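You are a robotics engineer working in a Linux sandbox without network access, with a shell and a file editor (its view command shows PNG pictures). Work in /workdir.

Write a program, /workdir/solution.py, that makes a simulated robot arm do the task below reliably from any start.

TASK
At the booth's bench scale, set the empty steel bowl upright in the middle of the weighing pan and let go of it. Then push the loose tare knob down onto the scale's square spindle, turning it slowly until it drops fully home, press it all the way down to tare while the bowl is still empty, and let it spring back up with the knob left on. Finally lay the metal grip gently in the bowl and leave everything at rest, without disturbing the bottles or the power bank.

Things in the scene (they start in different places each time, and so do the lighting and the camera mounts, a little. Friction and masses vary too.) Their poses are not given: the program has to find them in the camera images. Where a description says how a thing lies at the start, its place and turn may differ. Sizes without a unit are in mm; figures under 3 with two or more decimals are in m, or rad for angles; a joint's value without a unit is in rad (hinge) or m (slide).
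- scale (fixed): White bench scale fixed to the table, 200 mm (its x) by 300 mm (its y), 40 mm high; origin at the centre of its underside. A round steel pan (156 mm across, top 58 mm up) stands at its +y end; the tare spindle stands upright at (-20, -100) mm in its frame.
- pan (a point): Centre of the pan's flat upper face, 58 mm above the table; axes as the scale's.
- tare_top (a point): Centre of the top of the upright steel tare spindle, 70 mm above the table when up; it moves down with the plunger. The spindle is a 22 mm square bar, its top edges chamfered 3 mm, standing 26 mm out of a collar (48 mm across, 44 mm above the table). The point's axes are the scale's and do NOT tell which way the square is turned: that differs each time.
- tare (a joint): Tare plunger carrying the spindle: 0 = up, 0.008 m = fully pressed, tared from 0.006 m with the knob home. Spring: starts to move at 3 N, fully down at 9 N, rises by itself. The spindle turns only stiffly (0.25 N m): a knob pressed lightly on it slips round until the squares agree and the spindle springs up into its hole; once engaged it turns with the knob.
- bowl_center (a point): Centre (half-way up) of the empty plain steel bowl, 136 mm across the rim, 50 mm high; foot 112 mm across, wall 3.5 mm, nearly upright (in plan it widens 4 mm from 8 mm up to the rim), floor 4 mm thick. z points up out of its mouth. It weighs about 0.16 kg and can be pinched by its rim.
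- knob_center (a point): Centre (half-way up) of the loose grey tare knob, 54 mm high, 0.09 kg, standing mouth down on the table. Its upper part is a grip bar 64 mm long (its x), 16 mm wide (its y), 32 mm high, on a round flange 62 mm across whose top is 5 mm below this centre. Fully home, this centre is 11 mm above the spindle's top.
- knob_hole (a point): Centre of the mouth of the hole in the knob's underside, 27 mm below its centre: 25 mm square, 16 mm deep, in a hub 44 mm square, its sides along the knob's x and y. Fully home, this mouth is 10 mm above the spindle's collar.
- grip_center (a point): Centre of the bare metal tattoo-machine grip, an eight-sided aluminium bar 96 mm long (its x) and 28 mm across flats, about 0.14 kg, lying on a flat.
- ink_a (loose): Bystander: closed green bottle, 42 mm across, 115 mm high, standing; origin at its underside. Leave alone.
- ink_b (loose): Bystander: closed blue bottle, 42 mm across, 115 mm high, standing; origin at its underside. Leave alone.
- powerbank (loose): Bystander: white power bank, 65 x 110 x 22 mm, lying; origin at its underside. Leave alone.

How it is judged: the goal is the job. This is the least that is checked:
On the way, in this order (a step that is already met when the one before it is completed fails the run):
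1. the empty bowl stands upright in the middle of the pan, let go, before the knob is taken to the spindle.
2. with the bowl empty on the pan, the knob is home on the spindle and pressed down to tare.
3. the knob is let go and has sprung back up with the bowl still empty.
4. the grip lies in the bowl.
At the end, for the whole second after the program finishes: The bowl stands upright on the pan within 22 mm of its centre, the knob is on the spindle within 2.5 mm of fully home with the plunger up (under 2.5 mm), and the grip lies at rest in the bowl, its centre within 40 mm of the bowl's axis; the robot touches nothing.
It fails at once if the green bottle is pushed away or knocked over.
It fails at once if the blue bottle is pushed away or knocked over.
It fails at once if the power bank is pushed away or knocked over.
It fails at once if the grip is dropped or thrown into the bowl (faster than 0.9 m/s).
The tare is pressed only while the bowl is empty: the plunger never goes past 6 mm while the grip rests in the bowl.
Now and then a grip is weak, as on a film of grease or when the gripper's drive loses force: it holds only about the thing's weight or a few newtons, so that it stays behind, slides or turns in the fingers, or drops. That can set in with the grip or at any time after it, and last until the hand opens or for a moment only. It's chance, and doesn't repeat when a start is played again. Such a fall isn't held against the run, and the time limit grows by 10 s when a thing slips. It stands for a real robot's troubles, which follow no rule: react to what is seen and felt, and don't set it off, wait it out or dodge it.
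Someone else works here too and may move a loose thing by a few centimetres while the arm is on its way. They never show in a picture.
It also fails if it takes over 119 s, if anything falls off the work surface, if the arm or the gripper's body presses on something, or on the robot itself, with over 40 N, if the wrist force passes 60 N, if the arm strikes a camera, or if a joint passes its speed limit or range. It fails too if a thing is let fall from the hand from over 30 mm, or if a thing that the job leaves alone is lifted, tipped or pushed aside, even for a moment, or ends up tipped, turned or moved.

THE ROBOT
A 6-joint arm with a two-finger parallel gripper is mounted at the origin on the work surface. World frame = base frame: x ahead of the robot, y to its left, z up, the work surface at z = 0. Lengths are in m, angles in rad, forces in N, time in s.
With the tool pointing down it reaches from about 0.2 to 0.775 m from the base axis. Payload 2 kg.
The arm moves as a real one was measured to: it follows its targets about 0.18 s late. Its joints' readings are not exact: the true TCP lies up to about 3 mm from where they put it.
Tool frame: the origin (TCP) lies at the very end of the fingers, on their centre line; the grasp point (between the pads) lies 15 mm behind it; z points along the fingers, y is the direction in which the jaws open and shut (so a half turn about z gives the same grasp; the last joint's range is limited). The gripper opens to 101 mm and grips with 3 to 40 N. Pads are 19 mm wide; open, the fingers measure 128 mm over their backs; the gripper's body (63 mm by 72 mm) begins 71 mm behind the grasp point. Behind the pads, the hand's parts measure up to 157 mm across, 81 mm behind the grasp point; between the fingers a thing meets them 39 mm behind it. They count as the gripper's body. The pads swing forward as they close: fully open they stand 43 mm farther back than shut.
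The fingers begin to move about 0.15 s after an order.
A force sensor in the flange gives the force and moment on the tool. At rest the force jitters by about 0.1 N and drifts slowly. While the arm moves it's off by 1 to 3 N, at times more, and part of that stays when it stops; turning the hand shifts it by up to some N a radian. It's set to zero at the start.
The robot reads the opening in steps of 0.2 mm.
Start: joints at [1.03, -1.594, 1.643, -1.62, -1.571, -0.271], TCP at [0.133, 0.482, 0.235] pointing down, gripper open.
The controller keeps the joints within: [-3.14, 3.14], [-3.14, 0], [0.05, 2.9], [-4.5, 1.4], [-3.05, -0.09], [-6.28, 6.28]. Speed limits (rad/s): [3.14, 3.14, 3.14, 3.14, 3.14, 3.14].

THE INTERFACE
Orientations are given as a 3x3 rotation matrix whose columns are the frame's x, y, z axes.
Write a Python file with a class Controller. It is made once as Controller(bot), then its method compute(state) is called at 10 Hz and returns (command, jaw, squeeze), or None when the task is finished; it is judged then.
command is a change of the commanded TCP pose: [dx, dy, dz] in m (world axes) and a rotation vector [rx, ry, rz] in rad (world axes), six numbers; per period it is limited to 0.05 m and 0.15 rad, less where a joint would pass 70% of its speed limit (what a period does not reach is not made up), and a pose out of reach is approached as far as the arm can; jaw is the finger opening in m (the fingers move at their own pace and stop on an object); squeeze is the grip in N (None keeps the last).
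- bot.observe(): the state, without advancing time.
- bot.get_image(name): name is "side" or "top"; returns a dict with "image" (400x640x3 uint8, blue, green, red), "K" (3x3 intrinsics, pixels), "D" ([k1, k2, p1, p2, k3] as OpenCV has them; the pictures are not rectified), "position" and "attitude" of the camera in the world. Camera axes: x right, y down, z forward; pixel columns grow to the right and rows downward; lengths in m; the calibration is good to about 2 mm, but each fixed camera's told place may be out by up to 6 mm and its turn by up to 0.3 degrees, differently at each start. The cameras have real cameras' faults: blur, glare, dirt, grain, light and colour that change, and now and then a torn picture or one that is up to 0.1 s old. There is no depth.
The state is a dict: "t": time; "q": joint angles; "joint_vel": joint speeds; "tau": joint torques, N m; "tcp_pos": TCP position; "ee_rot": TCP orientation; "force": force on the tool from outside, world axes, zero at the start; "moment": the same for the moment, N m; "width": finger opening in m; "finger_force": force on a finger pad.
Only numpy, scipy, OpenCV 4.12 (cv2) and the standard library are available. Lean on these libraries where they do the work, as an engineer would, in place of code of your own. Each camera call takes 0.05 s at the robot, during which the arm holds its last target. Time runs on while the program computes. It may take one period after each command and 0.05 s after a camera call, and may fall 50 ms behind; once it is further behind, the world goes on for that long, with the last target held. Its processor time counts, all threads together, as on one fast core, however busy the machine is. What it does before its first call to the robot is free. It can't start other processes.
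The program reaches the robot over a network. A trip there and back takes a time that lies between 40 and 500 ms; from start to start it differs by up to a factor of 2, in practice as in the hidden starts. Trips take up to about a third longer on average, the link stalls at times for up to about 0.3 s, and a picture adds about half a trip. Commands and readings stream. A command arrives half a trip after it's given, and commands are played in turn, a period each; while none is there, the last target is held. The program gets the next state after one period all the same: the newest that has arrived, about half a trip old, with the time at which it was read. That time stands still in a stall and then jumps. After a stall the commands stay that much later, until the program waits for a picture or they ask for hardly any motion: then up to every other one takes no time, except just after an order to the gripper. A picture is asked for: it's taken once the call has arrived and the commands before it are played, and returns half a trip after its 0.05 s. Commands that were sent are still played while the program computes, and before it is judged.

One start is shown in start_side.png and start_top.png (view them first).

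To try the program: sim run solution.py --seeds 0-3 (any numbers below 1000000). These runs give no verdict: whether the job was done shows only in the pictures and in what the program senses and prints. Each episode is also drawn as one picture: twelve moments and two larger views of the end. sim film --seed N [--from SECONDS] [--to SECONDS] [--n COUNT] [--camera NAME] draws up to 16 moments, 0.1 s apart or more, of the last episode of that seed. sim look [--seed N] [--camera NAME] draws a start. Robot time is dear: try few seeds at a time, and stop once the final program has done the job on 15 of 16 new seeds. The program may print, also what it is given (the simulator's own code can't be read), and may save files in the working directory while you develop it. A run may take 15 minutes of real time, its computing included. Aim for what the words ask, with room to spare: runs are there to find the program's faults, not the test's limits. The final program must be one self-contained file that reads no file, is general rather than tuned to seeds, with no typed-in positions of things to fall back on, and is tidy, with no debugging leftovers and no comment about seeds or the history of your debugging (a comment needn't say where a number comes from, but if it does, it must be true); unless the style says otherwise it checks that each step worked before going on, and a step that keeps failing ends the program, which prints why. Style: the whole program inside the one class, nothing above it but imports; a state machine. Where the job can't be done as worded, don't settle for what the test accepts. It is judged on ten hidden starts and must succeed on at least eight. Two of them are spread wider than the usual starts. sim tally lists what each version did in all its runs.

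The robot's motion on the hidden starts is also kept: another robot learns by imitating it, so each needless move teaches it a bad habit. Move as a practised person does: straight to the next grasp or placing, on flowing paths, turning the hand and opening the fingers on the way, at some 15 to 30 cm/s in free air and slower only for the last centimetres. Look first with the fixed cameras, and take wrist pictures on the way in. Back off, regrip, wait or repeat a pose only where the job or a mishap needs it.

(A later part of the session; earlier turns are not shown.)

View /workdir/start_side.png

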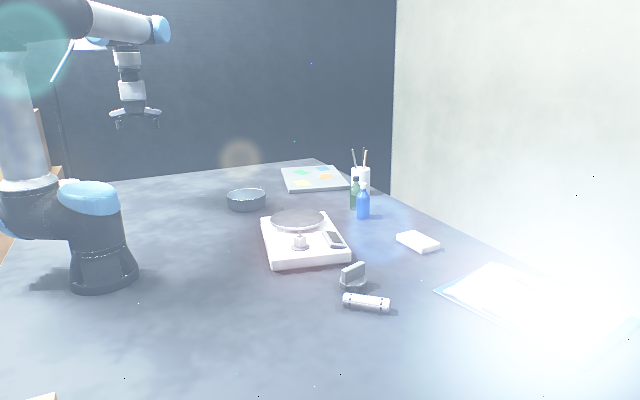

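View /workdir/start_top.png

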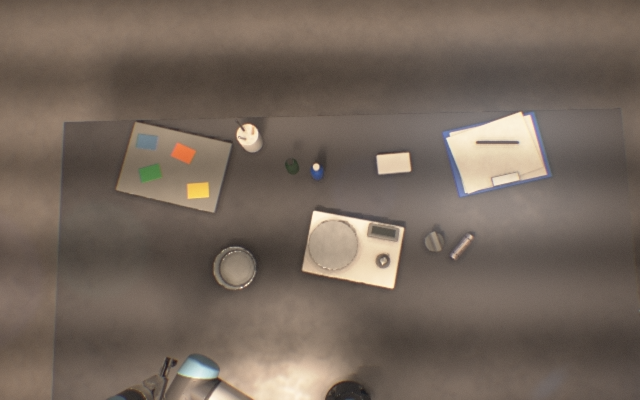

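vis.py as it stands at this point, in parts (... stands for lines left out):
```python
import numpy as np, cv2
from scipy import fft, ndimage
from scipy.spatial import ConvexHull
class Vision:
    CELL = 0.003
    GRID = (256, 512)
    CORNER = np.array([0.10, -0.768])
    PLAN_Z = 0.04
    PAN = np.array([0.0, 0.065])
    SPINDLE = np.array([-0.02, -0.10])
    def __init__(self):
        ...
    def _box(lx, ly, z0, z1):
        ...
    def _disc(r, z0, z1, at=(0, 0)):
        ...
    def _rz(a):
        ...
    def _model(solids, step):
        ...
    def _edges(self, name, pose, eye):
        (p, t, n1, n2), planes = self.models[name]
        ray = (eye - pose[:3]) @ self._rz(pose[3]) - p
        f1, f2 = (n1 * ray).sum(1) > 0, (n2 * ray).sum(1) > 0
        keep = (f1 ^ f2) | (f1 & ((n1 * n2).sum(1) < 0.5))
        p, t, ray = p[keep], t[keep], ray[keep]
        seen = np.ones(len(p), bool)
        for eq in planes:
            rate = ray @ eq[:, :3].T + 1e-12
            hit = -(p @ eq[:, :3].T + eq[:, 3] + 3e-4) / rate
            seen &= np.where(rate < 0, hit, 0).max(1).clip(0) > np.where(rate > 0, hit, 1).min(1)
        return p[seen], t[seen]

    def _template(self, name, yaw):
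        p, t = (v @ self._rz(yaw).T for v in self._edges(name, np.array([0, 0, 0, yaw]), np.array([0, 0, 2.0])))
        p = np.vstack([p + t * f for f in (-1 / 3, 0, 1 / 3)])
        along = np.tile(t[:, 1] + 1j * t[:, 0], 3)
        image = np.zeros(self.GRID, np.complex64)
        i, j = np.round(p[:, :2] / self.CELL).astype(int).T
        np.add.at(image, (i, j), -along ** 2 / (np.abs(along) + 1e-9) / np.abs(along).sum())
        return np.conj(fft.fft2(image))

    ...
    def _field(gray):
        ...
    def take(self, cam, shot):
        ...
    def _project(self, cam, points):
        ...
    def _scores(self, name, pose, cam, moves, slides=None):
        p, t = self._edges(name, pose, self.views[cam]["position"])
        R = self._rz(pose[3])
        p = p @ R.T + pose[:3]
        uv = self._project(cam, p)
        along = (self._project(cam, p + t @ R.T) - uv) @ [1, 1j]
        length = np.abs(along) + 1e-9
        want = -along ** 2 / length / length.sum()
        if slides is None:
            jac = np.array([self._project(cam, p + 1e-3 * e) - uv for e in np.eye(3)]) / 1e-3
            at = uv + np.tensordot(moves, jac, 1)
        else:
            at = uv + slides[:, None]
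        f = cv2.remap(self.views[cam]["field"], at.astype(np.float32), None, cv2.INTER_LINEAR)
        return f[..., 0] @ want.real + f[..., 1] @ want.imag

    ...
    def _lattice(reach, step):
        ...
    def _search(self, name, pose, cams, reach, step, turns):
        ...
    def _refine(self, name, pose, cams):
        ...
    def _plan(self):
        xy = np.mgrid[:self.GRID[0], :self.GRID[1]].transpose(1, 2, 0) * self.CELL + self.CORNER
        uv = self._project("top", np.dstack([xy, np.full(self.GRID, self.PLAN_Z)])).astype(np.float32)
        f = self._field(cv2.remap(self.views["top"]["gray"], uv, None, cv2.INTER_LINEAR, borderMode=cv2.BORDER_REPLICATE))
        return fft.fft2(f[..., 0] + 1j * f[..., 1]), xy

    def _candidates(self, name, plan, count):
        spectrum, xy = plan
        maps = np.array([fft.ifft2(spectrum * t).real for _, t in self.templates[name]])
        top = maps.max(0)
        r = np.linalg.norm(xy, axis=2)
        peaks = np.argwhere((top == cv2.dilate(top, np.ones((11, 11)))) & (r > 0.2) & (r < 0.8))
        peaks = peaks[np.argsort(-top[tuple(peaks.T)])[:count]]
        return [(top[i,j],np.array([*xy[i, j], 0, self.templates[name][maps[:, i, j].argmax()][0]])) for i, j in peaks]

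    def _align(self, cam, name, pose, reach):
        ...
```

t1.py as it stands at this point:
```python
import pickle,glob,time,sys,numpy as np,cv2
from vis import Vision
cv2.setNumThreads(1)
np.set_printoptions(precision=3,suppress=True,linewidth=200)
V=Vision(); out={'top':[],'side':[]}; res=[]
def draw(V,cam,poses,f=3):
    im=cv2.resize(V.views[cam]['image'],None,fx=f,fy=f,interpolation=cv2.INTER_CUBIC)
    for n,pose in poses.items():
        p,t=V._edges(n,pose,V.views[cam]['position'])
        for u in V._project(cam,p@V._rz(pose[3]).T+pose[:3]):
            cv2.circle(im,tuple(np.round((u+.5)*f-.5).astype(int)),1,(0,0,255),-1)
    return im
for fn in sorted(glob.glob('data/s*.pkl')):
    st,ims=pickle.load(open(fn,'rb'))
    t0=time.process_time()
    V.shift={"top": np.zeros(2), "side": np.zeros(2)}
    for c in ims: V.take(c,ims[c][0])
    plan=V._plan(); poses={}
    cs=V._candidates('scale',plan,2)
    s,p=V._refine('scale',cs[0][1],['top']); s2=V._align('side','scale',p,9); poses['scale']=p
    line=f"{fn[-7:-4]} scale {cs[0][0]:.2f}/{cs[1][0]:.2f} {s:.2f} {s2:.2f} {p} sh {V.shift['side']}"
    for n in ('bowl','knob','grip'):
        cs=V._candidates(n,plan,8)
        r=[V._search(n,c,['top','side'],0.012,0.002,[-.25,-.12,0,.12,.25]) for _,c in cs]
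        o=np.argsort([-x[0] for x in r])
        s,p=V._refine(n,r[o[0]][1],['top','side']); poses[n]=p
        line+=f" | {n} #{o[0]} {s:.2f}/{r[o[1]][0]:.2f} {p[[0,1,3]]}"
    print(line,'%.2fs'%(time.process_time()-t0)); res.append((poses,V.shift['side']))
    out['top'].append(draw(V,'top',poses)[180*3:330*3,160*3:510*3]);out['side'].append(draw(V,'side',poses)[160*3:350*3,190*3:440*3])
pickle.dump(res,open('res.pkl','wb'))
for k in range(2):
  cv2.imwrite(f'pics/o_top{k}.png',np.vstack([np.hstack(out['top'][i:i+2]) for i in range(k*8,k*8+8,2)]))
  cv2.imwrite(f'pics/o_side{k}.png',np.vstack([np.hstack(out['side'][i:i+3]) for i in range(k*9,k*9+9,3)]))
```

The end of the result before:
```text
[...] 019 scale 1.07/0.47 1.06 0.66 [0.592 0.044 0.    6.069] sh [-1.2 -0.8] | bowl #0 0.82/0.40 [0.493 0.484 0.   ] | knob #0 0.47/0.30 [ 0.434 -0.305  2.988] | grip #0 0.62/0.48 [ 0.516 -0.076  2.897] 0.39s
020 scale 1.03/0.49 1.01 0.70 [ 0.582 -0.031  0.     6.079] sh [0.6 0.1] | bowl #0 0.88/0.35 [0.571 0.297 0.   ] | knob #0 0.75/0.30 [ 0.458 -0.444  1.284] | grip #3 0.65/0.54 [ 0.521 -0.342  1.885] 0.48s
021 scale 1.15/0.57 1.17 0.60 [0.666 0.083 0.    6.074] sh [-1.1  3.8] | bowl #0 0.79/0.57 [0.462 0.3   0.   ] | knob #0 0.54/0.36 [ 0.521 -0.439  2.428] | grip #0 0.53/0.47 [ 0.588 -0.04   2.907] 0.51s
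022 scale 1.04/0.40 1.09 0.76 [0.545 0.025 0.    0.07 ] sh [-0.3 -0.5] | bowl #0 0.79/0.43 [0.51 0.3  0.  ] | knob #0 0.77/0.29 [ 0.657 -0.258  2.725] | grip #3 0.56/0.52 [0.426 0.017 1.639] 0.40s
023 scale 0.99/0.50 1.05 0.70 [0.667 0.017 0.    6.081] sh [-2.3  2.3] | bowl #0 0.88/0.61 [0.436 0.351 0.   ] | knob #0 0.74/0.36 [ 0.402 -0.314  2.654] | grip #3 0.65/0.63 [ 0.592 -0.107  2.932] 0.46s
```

```bash
cd /workdir; python3 - <<'E'
s=open('vis.py').read()
s=s.replace('''        want = -along ** 2 / length / length.sum()
''','''        out = uv @ [1, 1j] - np.average(uv @ [1, 1j], weights=length)
        normal = 1j * along * np.sign((1j * along * out.conj()).real + 1e-9)
        side = np.maximum(np.cos(np.angle(normal)[:, None] - np.arange(8) * np.pi / 4), 0) ** 6
        total = length @ side
        want = (-along ** 2 / length)[:, None] * side / (total + 1)
''')
s=s.replace('''        return f[..., 0] @ want.real + f[..., 1] @ want.imag
''','''        support = f[..., 0] @ want.real + f[..., 1] @ want.imag
        return (np.sqrt(np.maximum(support + 0.05, 0)) @ total ** 0.4 / (total ** 0.4).sum()) ** 2 - 0.05
''')
s=s.replace('''        return np.conj(fft.fft2(image))''','''        if name == "grip":
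            beyond = np.round(0.07 / self.CELL * np.array([np.cos(yaw), np.sin(yaw)])).astype(int)
            image = image - 0.4 * (np.roll(image, beyond, (0, 1)) + np.roll(image, -beyond, (0, 1)))
        return np.conj(fft.fft2(image))''')
open('vis.py','w').write(s)
E
sed -i 's/plan,8)/plan,12)/' t1.py
OMP_NUM_THREADS=1 OPENBLAS_NUM_THREADS=1 python3 t1.py
```

View /workdir/pics/o_side0.png

View /workdir/pics/o_top1.png

```text
000 scale 0.90/0.41 0.98 0.52 [0.57  0.152 0.    0.228] sh [4.3 3. ] | bowl #0 0.77/0.39 [0.473 0.4   0.   ] | knob #0 0.53/0.19 [ 0.399 -0.264  0.549] | grip #3 0.42/0.37 [ 0.782 -0.148  2.057] 0.77s
001 scale 0.94/0.47 1.10 0.67 [ 0.575 -0.042  0.     6.045] sh [-0.9  1.6] | bowl #0 0.85/0.41 [0.523 0.481 0.   ] | knob #0 0.69/0.18 [ 0.53  -0.318 -0.061] | grip #2 0.60/0.41 [ 0.368 -0.24   1.526] 0.69s
002 scale 0.99/0.47 1.08 0.71 [0.524 0.095 0.    6.079] sh [-2.3  0. ] | bowl #0 0.78/0.35 [0.517 0.379 0.   ] | knob #0 0.77/0.22 [ 0.557 -0.346  1.127] | grip #1 0.65/0.32 [ 0.414 -0.25   2.232] 0.73s
003 scale 1.06/0.47 1.03 0.67 [0.494 0.126 0.    6.074] sh [ 0.1 -0.4] | bowl #0 0.75/0.36 [0.506 0.389 0.   ] | knob #0 0.53/0.21 [ 0.457 -0.265  1.192] | grip #6 0.42/0.39 [0.416 0.006 2.92 ] 0.77s
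004 scale 0.90/0.42 1.04 0.63 [0.58  0.077 0.    0.038] sh [-0.5  1.6] | bowl #0 0.74/0.48 [0.427 0.428 0.   ] | knob #0 0.71/0.24 [ 0.629 -0.262  2.583] | grip #2 0.47/0.33 [ 0.337 -0.279  0.389] 0.74s
005 scale 0.92/0.43 1.07 0.52 [0.604 0.031 0.    6.173] sh [ 0.5 -0.5] | bowl #0 0.86/0.41 [0.541 0.327 0.   ] | knob #0 0.80/0.19 [ 0.364 -0.382  1.533] | grip #4 0.60/0.35 [ 0.599 -0.324  1.172] 0.73s
006 scale 0.96/0.46 0.98 0.63 [0.611 0.11  0.    6.232] sh [ 1.  -1.1] | bowl #0 0.75/0.29 [0.436 0.476 0.   ] | knob #0 0.52/0.19 [ 0.49  -0.3    1.201] | grip #1 0.40/0.38 [ 0.551 -0.241  2.267] 0.77s
007 scale 1.08/0.51 1.07 0.53 [0.639 0.107 0.    0.149] sh [0.3 0.6] | bowl #0 0.84/0.34 [0.523 0.457 0.   ] | knob #0 0.66/0.24 [ 0.322 -0.402  2.059] | grip #1 0.50/0.34 [ 0.514 -0.347  2.405] 0.73s
008 scale 1.05/0.47 1.10 0.69 [0.493 0.14  0.    6.146] sh [-2.2  0.3] | bowl #0 0.78/0.42 [0.398 0.417 0.   ] | knob #0 0.67/0.23 [ 0.499 -0.328  0.926] | grip #0 0.46/0.43 [ 0.612 -0.308  2.465] 0.72s
009 scale 1.04/0.44 1.03 0.59 [ 0.636 -0.102  0.     0.142] sh [-4.4  1.9] | bowl #0 0.79/0.38 [0.443 0.517 0.   ] | knob #0 0.72/0.19 [ 0.534 -0.348  2.296] | grip #7 0.50/0.33 [ 0.442 -0.326  1.204] 0.57s
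010 scale 0.57/0.30 0.60 0.72 [0.5   0.111 0.    6.052] sh [ 2.6 -1.1] | bowl #0 0.90/0.23 [0.442 0.441 0.   ] | knob #0 0.51/0.18 [ 0.454 -0.444  2.379] | grip #0 0.48/0.35 [ 0.531 -0.368  1.85 ] 0.46s
011 scale 0.89/0.47 1.06 0.60 [0.602 0.071 0.    6.112] sh [-0.4 -1.1] | bowl #0 0.72/0.44 [0.356 0.33  0.   ] | knob #0 0.78/0.18 [ 0.573 -0.31   2.608] | grip #10 0.41/0.37 [ 0.39  -0.412  1.629] 0.47s
012 scale 0.92/0.46 1.02 0.68 [ 0.564 -0.04   0.     6.161] sh [-2.9  1.3] | bowl #0 0.86/0.47 [0.489 0.285 0.   ] | knob #0 0.67/0.21 [ 0.643 -0.27   2.343] | grip #0 0.37/0.29 [ 0.631 -0.133  1.466] 0.51s
013 scale 0.96/0.43 1.05 0.72 [0.536 0.072 0.    6.12 ] sh [-3.8 -0.3] | bowl #0 0.93/0.36 [0.48  0.372 0.   ] | knob #0 0.56/0.23 [ 0.627 -0.329  0.239] | grip #1 0.49/0.38 [ 0.346 -0.316  2.501] 0.50s
014 scale 1.07/0.44 1.06 0.61 [0.547 0.065 0.    6.206] sh [-0.7 -1.6] | bowl #0 0.82/0.32 [0.459 0.363 0.   ] | knob #0 0.71/0.18 [ 0.586 -0.266  1.906] | grip #8 0.38/0.35 [0.671 0.422 2.92 ] 0.49s
015 scale 1.05/0.59 1.10 0.74 [0.513 0.04  0.    6.055] sh [0.7 2.8] | bowl #0 0.75/0.47 [0.386 0.323 0.   ] | knob #0 0.57/0.19 [ 0.578 -0.261  2.021] | grip #6 0.46/0.41 [ 0.433 -0.081  2.872] 0.49s
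016 scale 0.86/0.43 1.05 0.61 [ 0.615 -0.067  0.     0.178] sh [0.5 2.3] | bowl #0 0.89/0.47 [0.543 0.318 0.   ] | knob #0 0.60/0.21 [ 0.536 -0.316  1.606] | grip #9 0.45/0.36 [ 0.46  -0.213  1.573] 0.50s
017 scale 1.10/0.46 1.09 0.53 [0.565 0.044 0.    6.22 ] sh [2.4 1. ] | bowl #0 0.70/0.46 [0.407 0.41  0.   ] | knob #0 0.65/0.20 [ 0.515 -0.361  2.533] | grip #2 0.46/0.31 [ 0.431 -0.349  1.035] 0.53s
018 scale 0.97/0.41 1.06 0.62 [ 0.628 -0.068  0.     0.019] sh [0.2 1.1] | bowl #0 1.00/0.42 [0.5   0.262 0.   ] | knob #0 0.51/0.22 [ 0.365 -0.458  0.762] | grip #0 0.57/0.35 [ 0.499 -0.375  2.257] 0.49s
019 scale 1.07/0.47 1.03 0.66 [0.592 0.044 0.    6.069] sh [-1.2 -0.7] | bowl #0 0.81/0.33 [0.493 0.484 0.   ] | knob #0 0.43/0.21 [ 0.434 -0.305  2.977] | grip #8 0.38/0.32 [ 0.516 -0.076  2.872] 0.50s
020 scale 1.03/0.49 0.98 0.65 [ 0.582 -0.031  0.     6.079] sh [0.5 0. ] | bowl #0 0.83/0.29 [0.571 0.298 0.   ] | knob #0 0.73/0.22 [ 0.458 -0.445  1.284] | grip #0 0.57/0.30 [ 0.521 -0.342  1.897] 0.48s
021 scale 1.15/0.57 1.15 0.60 [0.666 0.083 0.    6.074] sh [-1.2  3.7] | bowl #0 0.73/0.48 [0.464 0.3   0.   ] | knob #0 0.50/0.21 [ 0.521 -0.439  2.438] | grip #0 0.33/0.28 [ 0.728 -0.01   1.358] 0.48s
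022 scale 1.04/0.40 1.03 0.70 [0.545 0.025 0.    0.07 ] sh [-0.6 -0.5] | bowl #0 0.73/0.39 [0.511 0.3   0.   ] | knob #0 0.71/0.26 [ 0.657 -0.259  2.713] | grip #2 0.57/0.35 [ 0.522 -0.294  1.329] 0.51s
023 scale 0.99/0.50 1.02 0.67 [0.667 0.017 0.    6.081] sh [-2.7  2.1] | bowl #0 0.83/0.52 [0.436 0.35  0.   ] | knob #0 0.74/0.22 [ 0.402 -0.315  2.666] | grip #8 0.52/0.42 [ 0.637 -0.293  2.621] 0.50s
```

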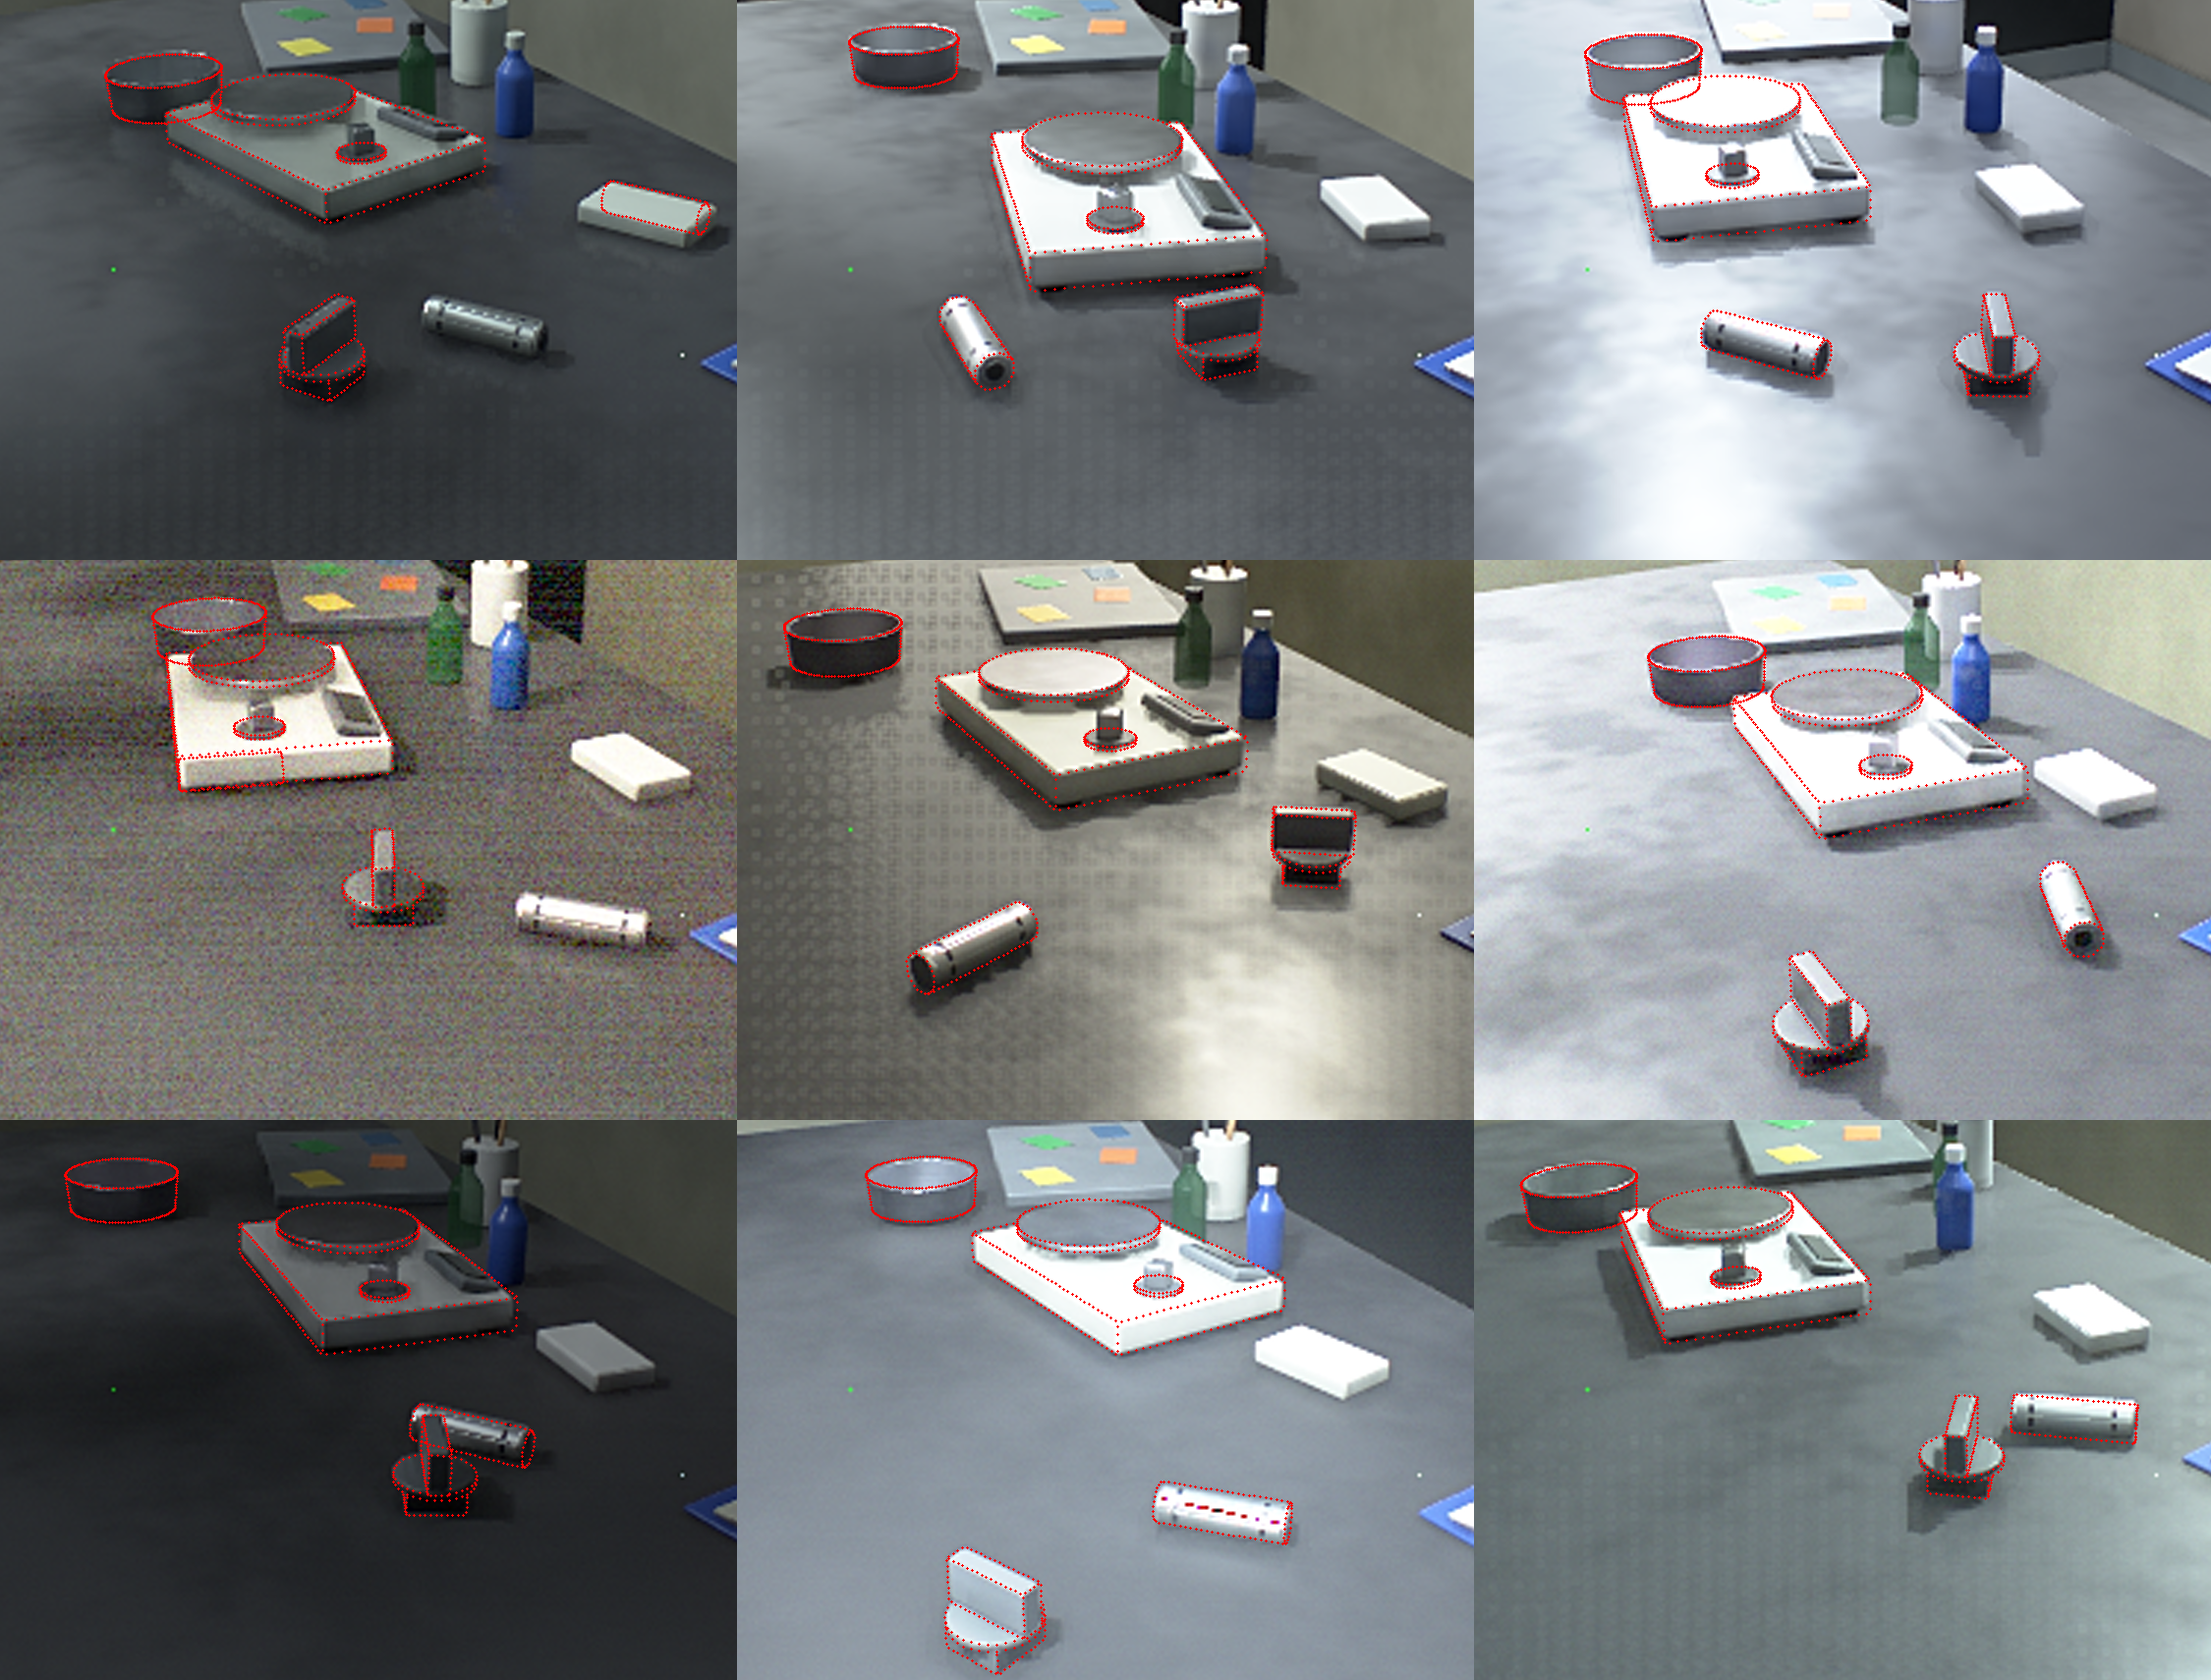

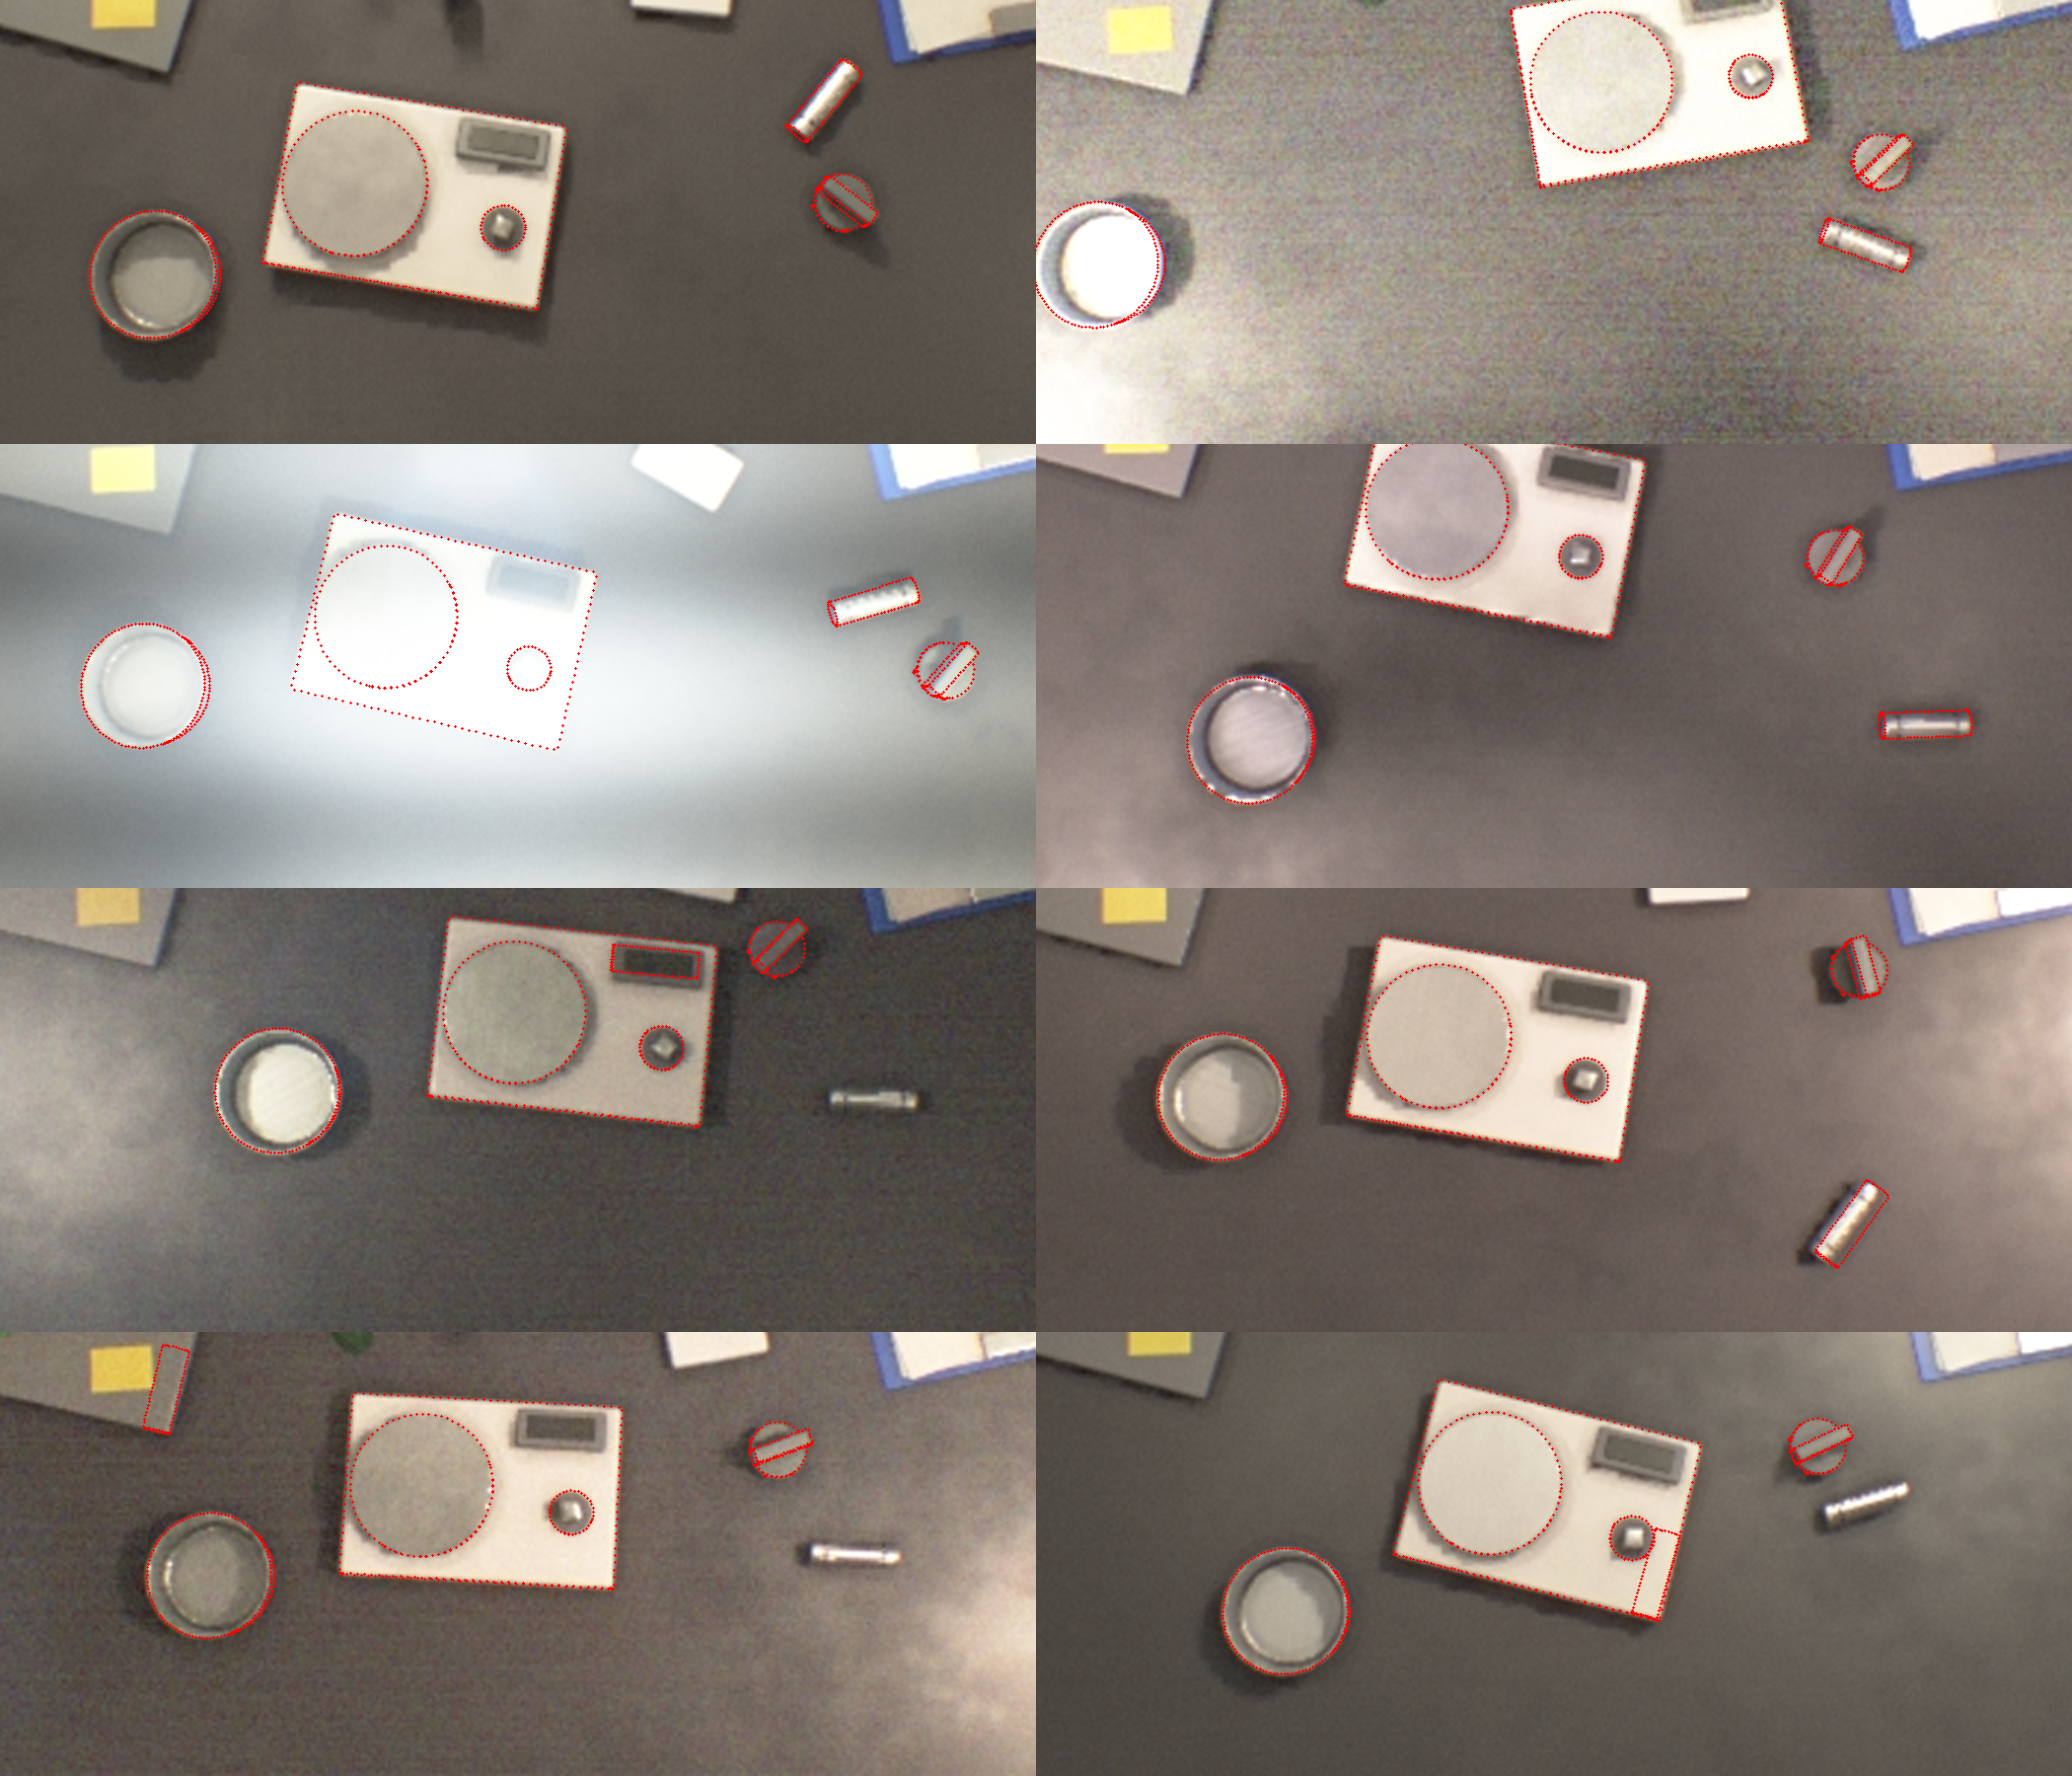

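```bash
cd /workdir; cat > t2.py <<'E'
import pickle,glob,time,sys,numpy as np,cv2
from vis import Vision
from scipy.optimize import minimize
np.set_printoptions(precision=4,suppress=True,linewidth=200)
V=Vision(); res=pickle.load(open('res.pkl','rb'))
acc={}
def rect(cam,pose,z,hx,hy,r):
    g=np.mgrid[-hx:hx+r/2:r,-hy:hy+r/2:r].transpose(1,2,0)
    P=np.dstack([g,np.full(g.shape[:2],z)])@V._rz(pose[3]).T+pose[:3]
    return cv2.remap(V.views[cam]['gray'],V._project(cam,P).astype(np.float32),None,cv2.INTER_CUBIC)
G=[]
for i,fn in enumerate(sorted(glob.glob('data/s*.pkl'))):
    st,ims=pickle.load(open(fn,'rb')); poses,sh=res[i]; V.shift['side']=sh
    for c in ims: V.take(c,ims[c][0])
    for k,n,z,hx,hy,r in (('a','scale',.04,.11,.16,.0004),('b','scale',.058,.11,.16,.0004)):
        a=rect('top',poses[n],z,hx,hy,r); acc.setdefault(k,[]).append((a-a.mean())/a.std())
    if i in (1,2,4,5,6,7,8,9,10,11,13,16,17,18,20,22):
        G.append(np.hstack([rect('top',poses['grip'],.02,.07,.03,.0005),rect('side',poses['grip'],.014,.07,.03,.0005)]))
n=lambda a: cv2.normalize(a,None,0,255,cv2.NORM_MINMAX).astype(np.uint8)
cv2.imwrite('pics/a.png',np.hstack([n(np.mean(acc[k],0)) for k in 'ab']))
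cv2.imwrite('pics/b.png',np.vstack([np.hstack([n(g) for g in G[i:i+8]]) for i in (0,8)]))
E
python3 t2.py
```

View /workdir/pics/a.png

View /workdir/pics/b.png

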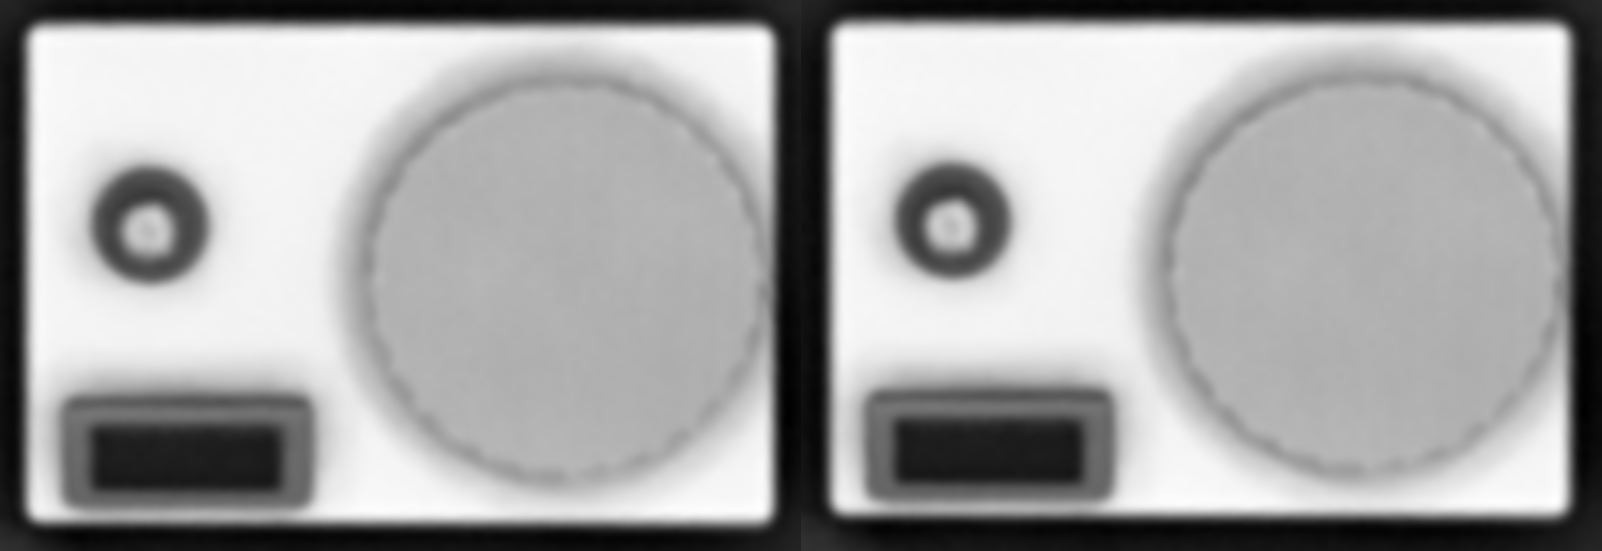

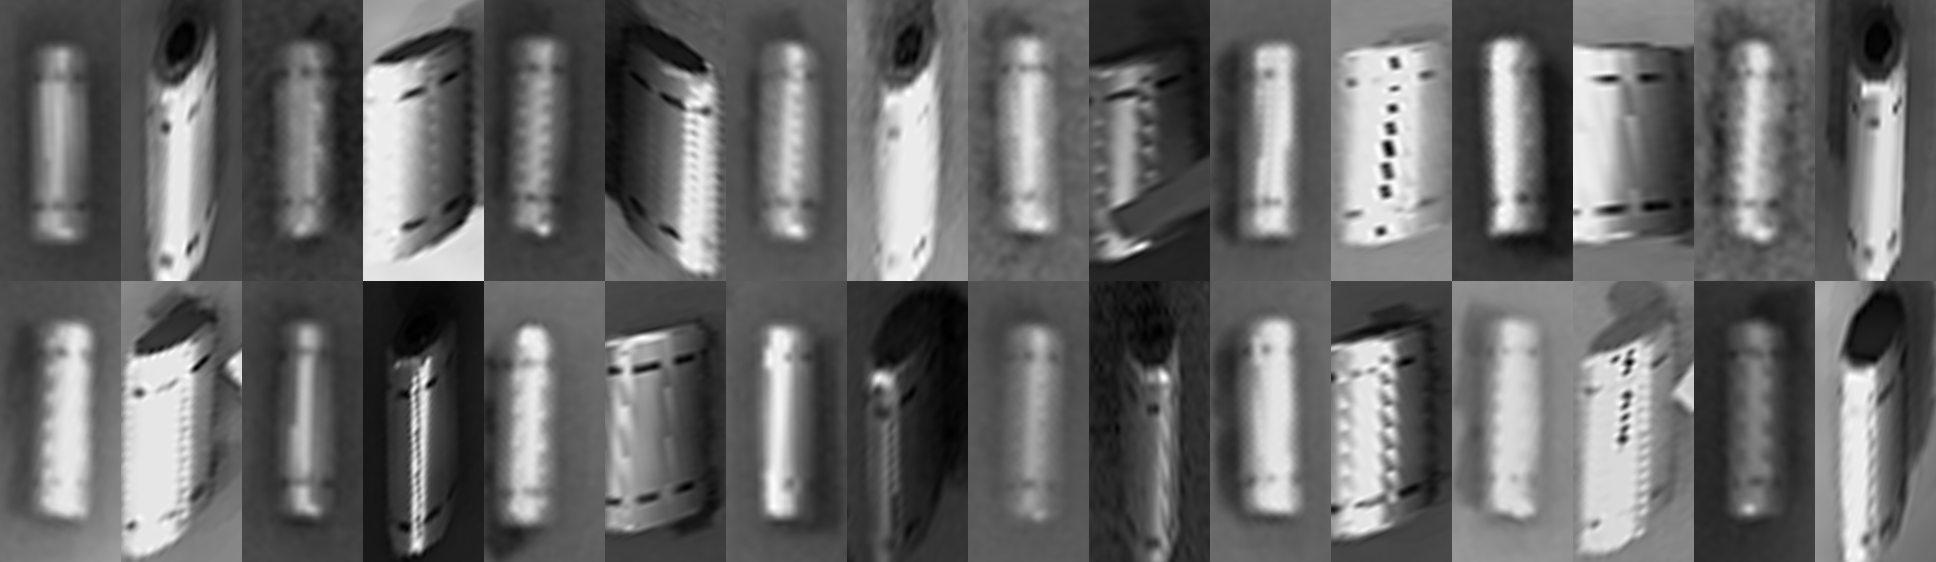

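```bash
cd /workdir; python3 - <<'E'
s=open('vis.py').read()
s=s.replace('''(f1 & ((n1 * n2).sum(1) < 0.5))''','''(f1 & ((n1 * n2).sum(1) < 0.8))''')
s=s.replace('''        if name == "grip":
            beyond = np.round(0.07 / self.CELL * np.array([np.cos(yaw), np.sin(yaw)])).astype(int)
            image = image - 0.4 * (np.roll(image, beyond, (0, 1)) + np.roll(image, -beyond, (0, 1)))
''','')
s=s.replace('''        f = self._field(cv2.remap(self.views["top"]["gray"], uv, None, cv2.INTER_LINEAR, borderMode=cv2.BORDER_REPLICATE))
        return fft.fft2(f[..., 0] + 1j * f[..., 1]), xy
''','''        gray = cv2.remap(self.views["top"]["gray"], uv, None, cv2.INTER_LINEAR, borderMode=cv2.BORDER_REPLICATE)
        f = self._field(gray)
        return fft.fft2(f[..., 0] + 1j * f[..., 1]), xy, gray

    def _ridge(self, gray, yaw):
        u, v = self._rz(-yaw)[:2, :2] @ np.mgrid[-22:23, -22:23].reshape(2, -1) * self.CELL
        bar = np.clip((0.048 - abs(u)) / 0.006 + 0.5, 0, 1) * np.clip((0.011 - abs(v)) / 0.008 + 0.5, 0, 1)
        padded = cv2.copyMakeBorder(gray, 22, 22, 22, 22, cv2.BORDER_REPLICATE)
        return cv2.matchTemplate(padded, bar.reshape(45, 45).astype(np.float32), cv2.TM_CCOEFF_NORMED)
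''')
s=s.replace('''        spectrum, xy = plan
        maps = np.array([fft.ifft2(spectrum * t).real for _, t in self.templates[name]])
''','''        spectrum, xy, gray = plan
        if name == "grip":
            g = cv2.GaussianBlur(gray, (0, 0), 1)
            g = cv2.morphologyEx(g, cv2.MORPH_TOPHAT, cv2.getStructuringElement(cv2.MORPH_ELLIPSE, (15, 15)))
            maps = np.array([self._ridge(g, a) for a, _ in self.templates[name]])
        else:
            maps = np.array([fft.ifft2(spectrum * t).real for _, t in self.templates[name]])
''')
open('vis.py','w').write(s)
s=open('t1.py').read()
s=s.replace('''        line+=f" | {n}''','''        if n=='grip': line+=f' ridge {cs[0][0]:.2f} {cs[1][0]:.2f}'
        line+=f" | {n}''')
open('t1.py','w').write(s)
E
OMP_NUM_THREADS=1 OPENBLAS_NUM_THREADS=1 python3 t1.py | sed 's/scale.*ridge/ridge/'
```

```text
000 ridge 0.92 0.78 | grip #0 0.45/0.32 [ 0.532 -0.269  2.094] 0.69s
001 ridge 0.96 0.83 | grip #0 0.58/0.27 [ 0.368 -0.24   1.526] 0.85s
002 ridge 0.95 0.80 | grip #0 0.61/0.29 [ 0.413 -0.251  2.231] 0.84s
003 ridge 0.90 0.84 | grip #0 0.47/0.30 [ 0.578 -0.355  2.399] 0.87s
004 ridge 0.94 0.78 | grip #0 0.51/0.29 [ 0.338 -0.28   0.384] 0.84s
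005 ridge 0.94 0.89 | grip #0 0.59/0.25 [ 0.599 -0.324  1.179] 0.88s
006 ridge 0.92 0.80 | grip #0 0.44/0.28 [ 0.551 -0.241  2.269] 0.83s
007 ridge 0.95 0.82 | grip #0 0.52/0.33 [ 0.514 -0.347  2.399] 0.84s
008 ridge 0.96 0.74 | grip #0 0.48/0.30 [ 0.614 -0.305  2.465] 0.88s
009 ridge 0.91 0.81 | grip #0 0.56/0.27 [ 0.442 -0.326  1.197] 0.84s
010 ridge 0.94 0.85 | grip #0 0.49/0.20 [ 0.533 -0.368  1.825] 0.85s
011 ridge 0.92 0.78 | grip #0 0.43/0.29 [ 0.39  -0.412  1.628] 0.88s
012 ridge 0.92 0.80 | grip #0 0.47/0.26 [ 0.47  -0.372  1.478] 0.86s
013 ridge 0.94 0.80 | grip #0 0.51/0.28 [ 0.349 -0.307  2.501] 0.84s
014 ridge 0.87 0.79 | grip #0 0.44/0.27 [ 0.468 -0.347  1.491] 0.88s
015 ridge 0.85 0.73 | grip #0 0.42/0.31 [ 0.509 -0.318  1.872] 0.86s
016 ridge 0.89 0.78 | grip #0 0.50/0.34 [ 0.461 -0.213  1.573] 0.86s
017 ridge 0.94 0.87 | grip #0 0.49/0.27 [ 0.431 -0.349  1.047] 0.89s
018 ridge 0.97 0.79 | grip #0 0.54/0.36 [ 0.499 -0.376  2.257] 0.86s
019 ridge 0.88 0.78 | grip #8 0.39/0.36 [ 0.516 -0.077  2.872] 0.85s
020 ridge 0.96 0.78 | grip #0 0.55/0.28 [ 0.521 -0.342  1.872] 0.88s
021 ridge 0.94 0.77 | grip #0 0.35/0.27 [ 0.402 -0.286  0.923] 0.58s
022 ridge 0.97 0.77 | grip #0 0.57/0.30 [ 0.522 -0.294  1.329] 0.79s
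023 ridge 0.92 0.78 | grip #0 0.48/0.30 [ 0.634 -0.297  2.621] 0.83s
```

```bash
cd /workdir; cat > exp_body.py <<'E'
import pickle, glob
from scipy.spatial.transform import Rotation
class Controller(Vision):
    def __init__(s, bot):
        Vision.__init__(s); s.bot=bot; s.log=[]; s.pics=[]; s.tag=''
        s.st=bot.observe(); s.pos=s.st['tcp_pos'].copy(); R=s.st['ee_rot']; s.yaw=np.arctan2(R[1,0],R[0,0])
        s.jaw=0.1; s.sq=20; s.g=s.run(); s.k=len(glob.glob('data/e*.pkl'))
    def compute(s,st):
        s.st=st
        c=next(s.g,None)
        s.log.append((s.tag,st,s.pos.copy(),s.yaw,s.jaw))
        if c is None: pickle.dump((s.log,s.pics,s.poses,s.shift),open('data/e%03d.pkl'%s.k,'wb'))
        return c
    def step(s,p,y):
        d=np.r_[p-s.pos,0,0,y-s.yaw]; s.pos=np.array(p,float); s.yaw=y
        return d,s.jaw,s.sq
    def wait(s,n):
        for i in range(n): yield s.step(s.pos,s.yaw)
    def move(s,p,y=None,v=0.25,lin=False):
        p=np.array(p,float); y=s.yaw if y is None else y; p0,y0=s.pos.copy(),s.yaw
        n=int(np.ceil(max(np.linalg.norm(p-p0)/v,abs(y-y0)/1.1)*(10 if lin else 15)))+(0 if lin else 2)
        for i in range(1,n+1):
            u=i/n; u=u if lin else u*u*(3-2*u)
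            yield s.step(p0+(p-p0)*u,y0+(y-y0)*u)
    def snap(s,tag):
        for c in ('top','side'):
            im=s.bot.get_image(c); s.take(c,im); s.pics.append((tag,c,im,s.bot.observe(),s.pos.copy(),s.yaw))
    def near(s,y): return s.yaw+(y-s.yaw+np.pi/2)%np.pi-np.pi/2
    def run(s):
        s.snap('start'); plan=s._plan(); P=s.poses={}
        _,P['scale']=s._refine('scale',s._candidates('scale',plan,1)[0][1],['top']); s._align('side','scale',P['scale'],9)
        for n in ('bowl','knob','grip'):
            c=s._candidates(n,plan,1)[0][1]
            P[n]=s._refine(n,s._search(n,c,['top','side'],0.012,0.002,[-.25,-.12,0,.12,.25])[1],['top','side'])[1]
        print(P)
        R=s._rz(P['scale'][3])[:2,:2]; pan=P['scale'][:2]+R@s.PAN; sp=P['scale'][:2]+R@s.SPINDLE
        d=np.array([-np.sin(s.yaw),np.cos(s.yaw)]); d*=-np.sign(d[0]); rim=P['bowl'][:2]+0.0655*d
        s.tag='tobowl'; s.jaw=0.045
        yield from s.move([*rim,0.10]); yield from s.wait(4); s.snap('hoverbowl')
        yield from s.move([*rim,0.025],v=.12); yield from s.wait(3)
        s.tag='closebowl'; s.jaw=0; s.sq=25; yield from s.wait(14); s.snap('gripbowl')
        s.tag='carrybowl'; yield from s.move([*rim,0.11]); yield from s.wait(8)
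        q=pan+0.0655*d; yield from s.move([*q,0.11]); yield from s.wait(4); s.snap('overpan')
        s.tag='setbowl'; yield from s.move([*q,0.090],v=.1); yield from s.move([*q,0.082],v=.005,lin=True); yield from s.wait(6)
        s.tag='openbowl'; s.jaw=0.045; yield from s.wait(10); yield from s.move([*q,0.15])
        k=P['knob']; s.tag='toknob'; yield from s.move([*k[:2],0.11],s.near(k[3])); yield from s.wait(4); s.snap('hoverknob')
        yield from s.move([*k[:2],0.027],v=.12); yield from s.wait(3)
        s.tag='closeknob'; s.jaw=0; yield from s.wait(14); s.snap('gripknob')
        s.tag='carryknob'; yield from s.move([*k[:2],0.115]); yield from s.wait(8); yield from s.move([*sp,0.115]); yield from s.move([*sp,0.105]); yield from s.wait(8); s.snap('overspindle')
        s.tag='touch'; yield from s.move([*sp,0.093],v=.005,lin=True); yield from s.wait(8); s.snap('touch')
        s.tag='turn'; y0=s.yaw
        for i in range(45): yield s.step(s.pos,s.yaw+0.04)
        yield from s.wait(8); s.snap('turned')
        s.tag='press'; f0=s.log[-70][1]['force'][2]
        while s.pos[2]>0.071 and s.st['force'][2]-f0<11: yield s.step(s.pos-[0,0,0.0004],s.yaw)
        yield from s.wait(10); s.snap('pressed')
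        s.tag='rise'; yield from s.move(s.pos+[0,0,0.009],v=.01,lin=True); yield from s.wait(6)
        s.jaw=0.055; s.tag='openknob'; yield from s.wait(10); yield from s.move([*sp,0.15])
        g=P['grip']; s.tag='togrip'; yield from s.move([*g[:2],0.09],s.near(g[3])); yield from s.wait(4); s.snap('hovergrip')
        yield from s.move([*g[:2],0.006],v=.12); yield from s.wait(3)
        s.tag='closegrip'; s.jaw=0; yield from s.wait(14); s.snap('gripgrip')
        s.tag='carrygrip'; yield from s.move([*g[:2],0.15]); yield from s.wait(8); yield from s.move([*pan,0.15]); yield from s.wait(4); s.snap('overbowl')
        s.tag='setgrip'; yield from s.move([*pan,0.075],v=.1); yield from s.move([*pan,0.067],v=.005,lin=True); yield from s.wait(6)
        s.jaw=0.045; s.tag='opengrip'; yield from s.wait(10); yield from s.move([*pan,0.18]); yield from s.wait(4); s.snap('end')
E
cat vis.py exp_body.py > exp1.py; time sim run exp1.py --seeds 1; ls pics
```

```text
seed 1: ran (72.26 s, 0.28 s of it while the program computed)
  peaks (forces smoothed over 0.04 s; joint_speed as a share of its limit): {'wrist_N': 30.92, 'joint_speed': 0.17}
  printed:
    {'scale': array([0.5695    , 0.152     , 0.        , 0.22843951]), 'bowl': array([0.4735, 0.4005, 0.    , 0.    ]), 'knob': array([ 0.399     , -0.264     ,  0.        ,  0.54859878]), 'grip': array([ 0.53225  , -0.269    ,  0.       ,  2.0943951])}
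seed 1 drawn, picture: /workdir/pics/film_25_1.png
1 run
a.png
b.png
film_25_1.png
look_1.png
look_2.png
m_side0.png
m_side1.png
m_top0.png
m_top1.png
o_side0.png
o_side1.png
o_top0.png
o_top1.png
z1.png
z2.png
z3.png

real	1m34.418s
user	0m0.039s
sys	0m0.012s
```

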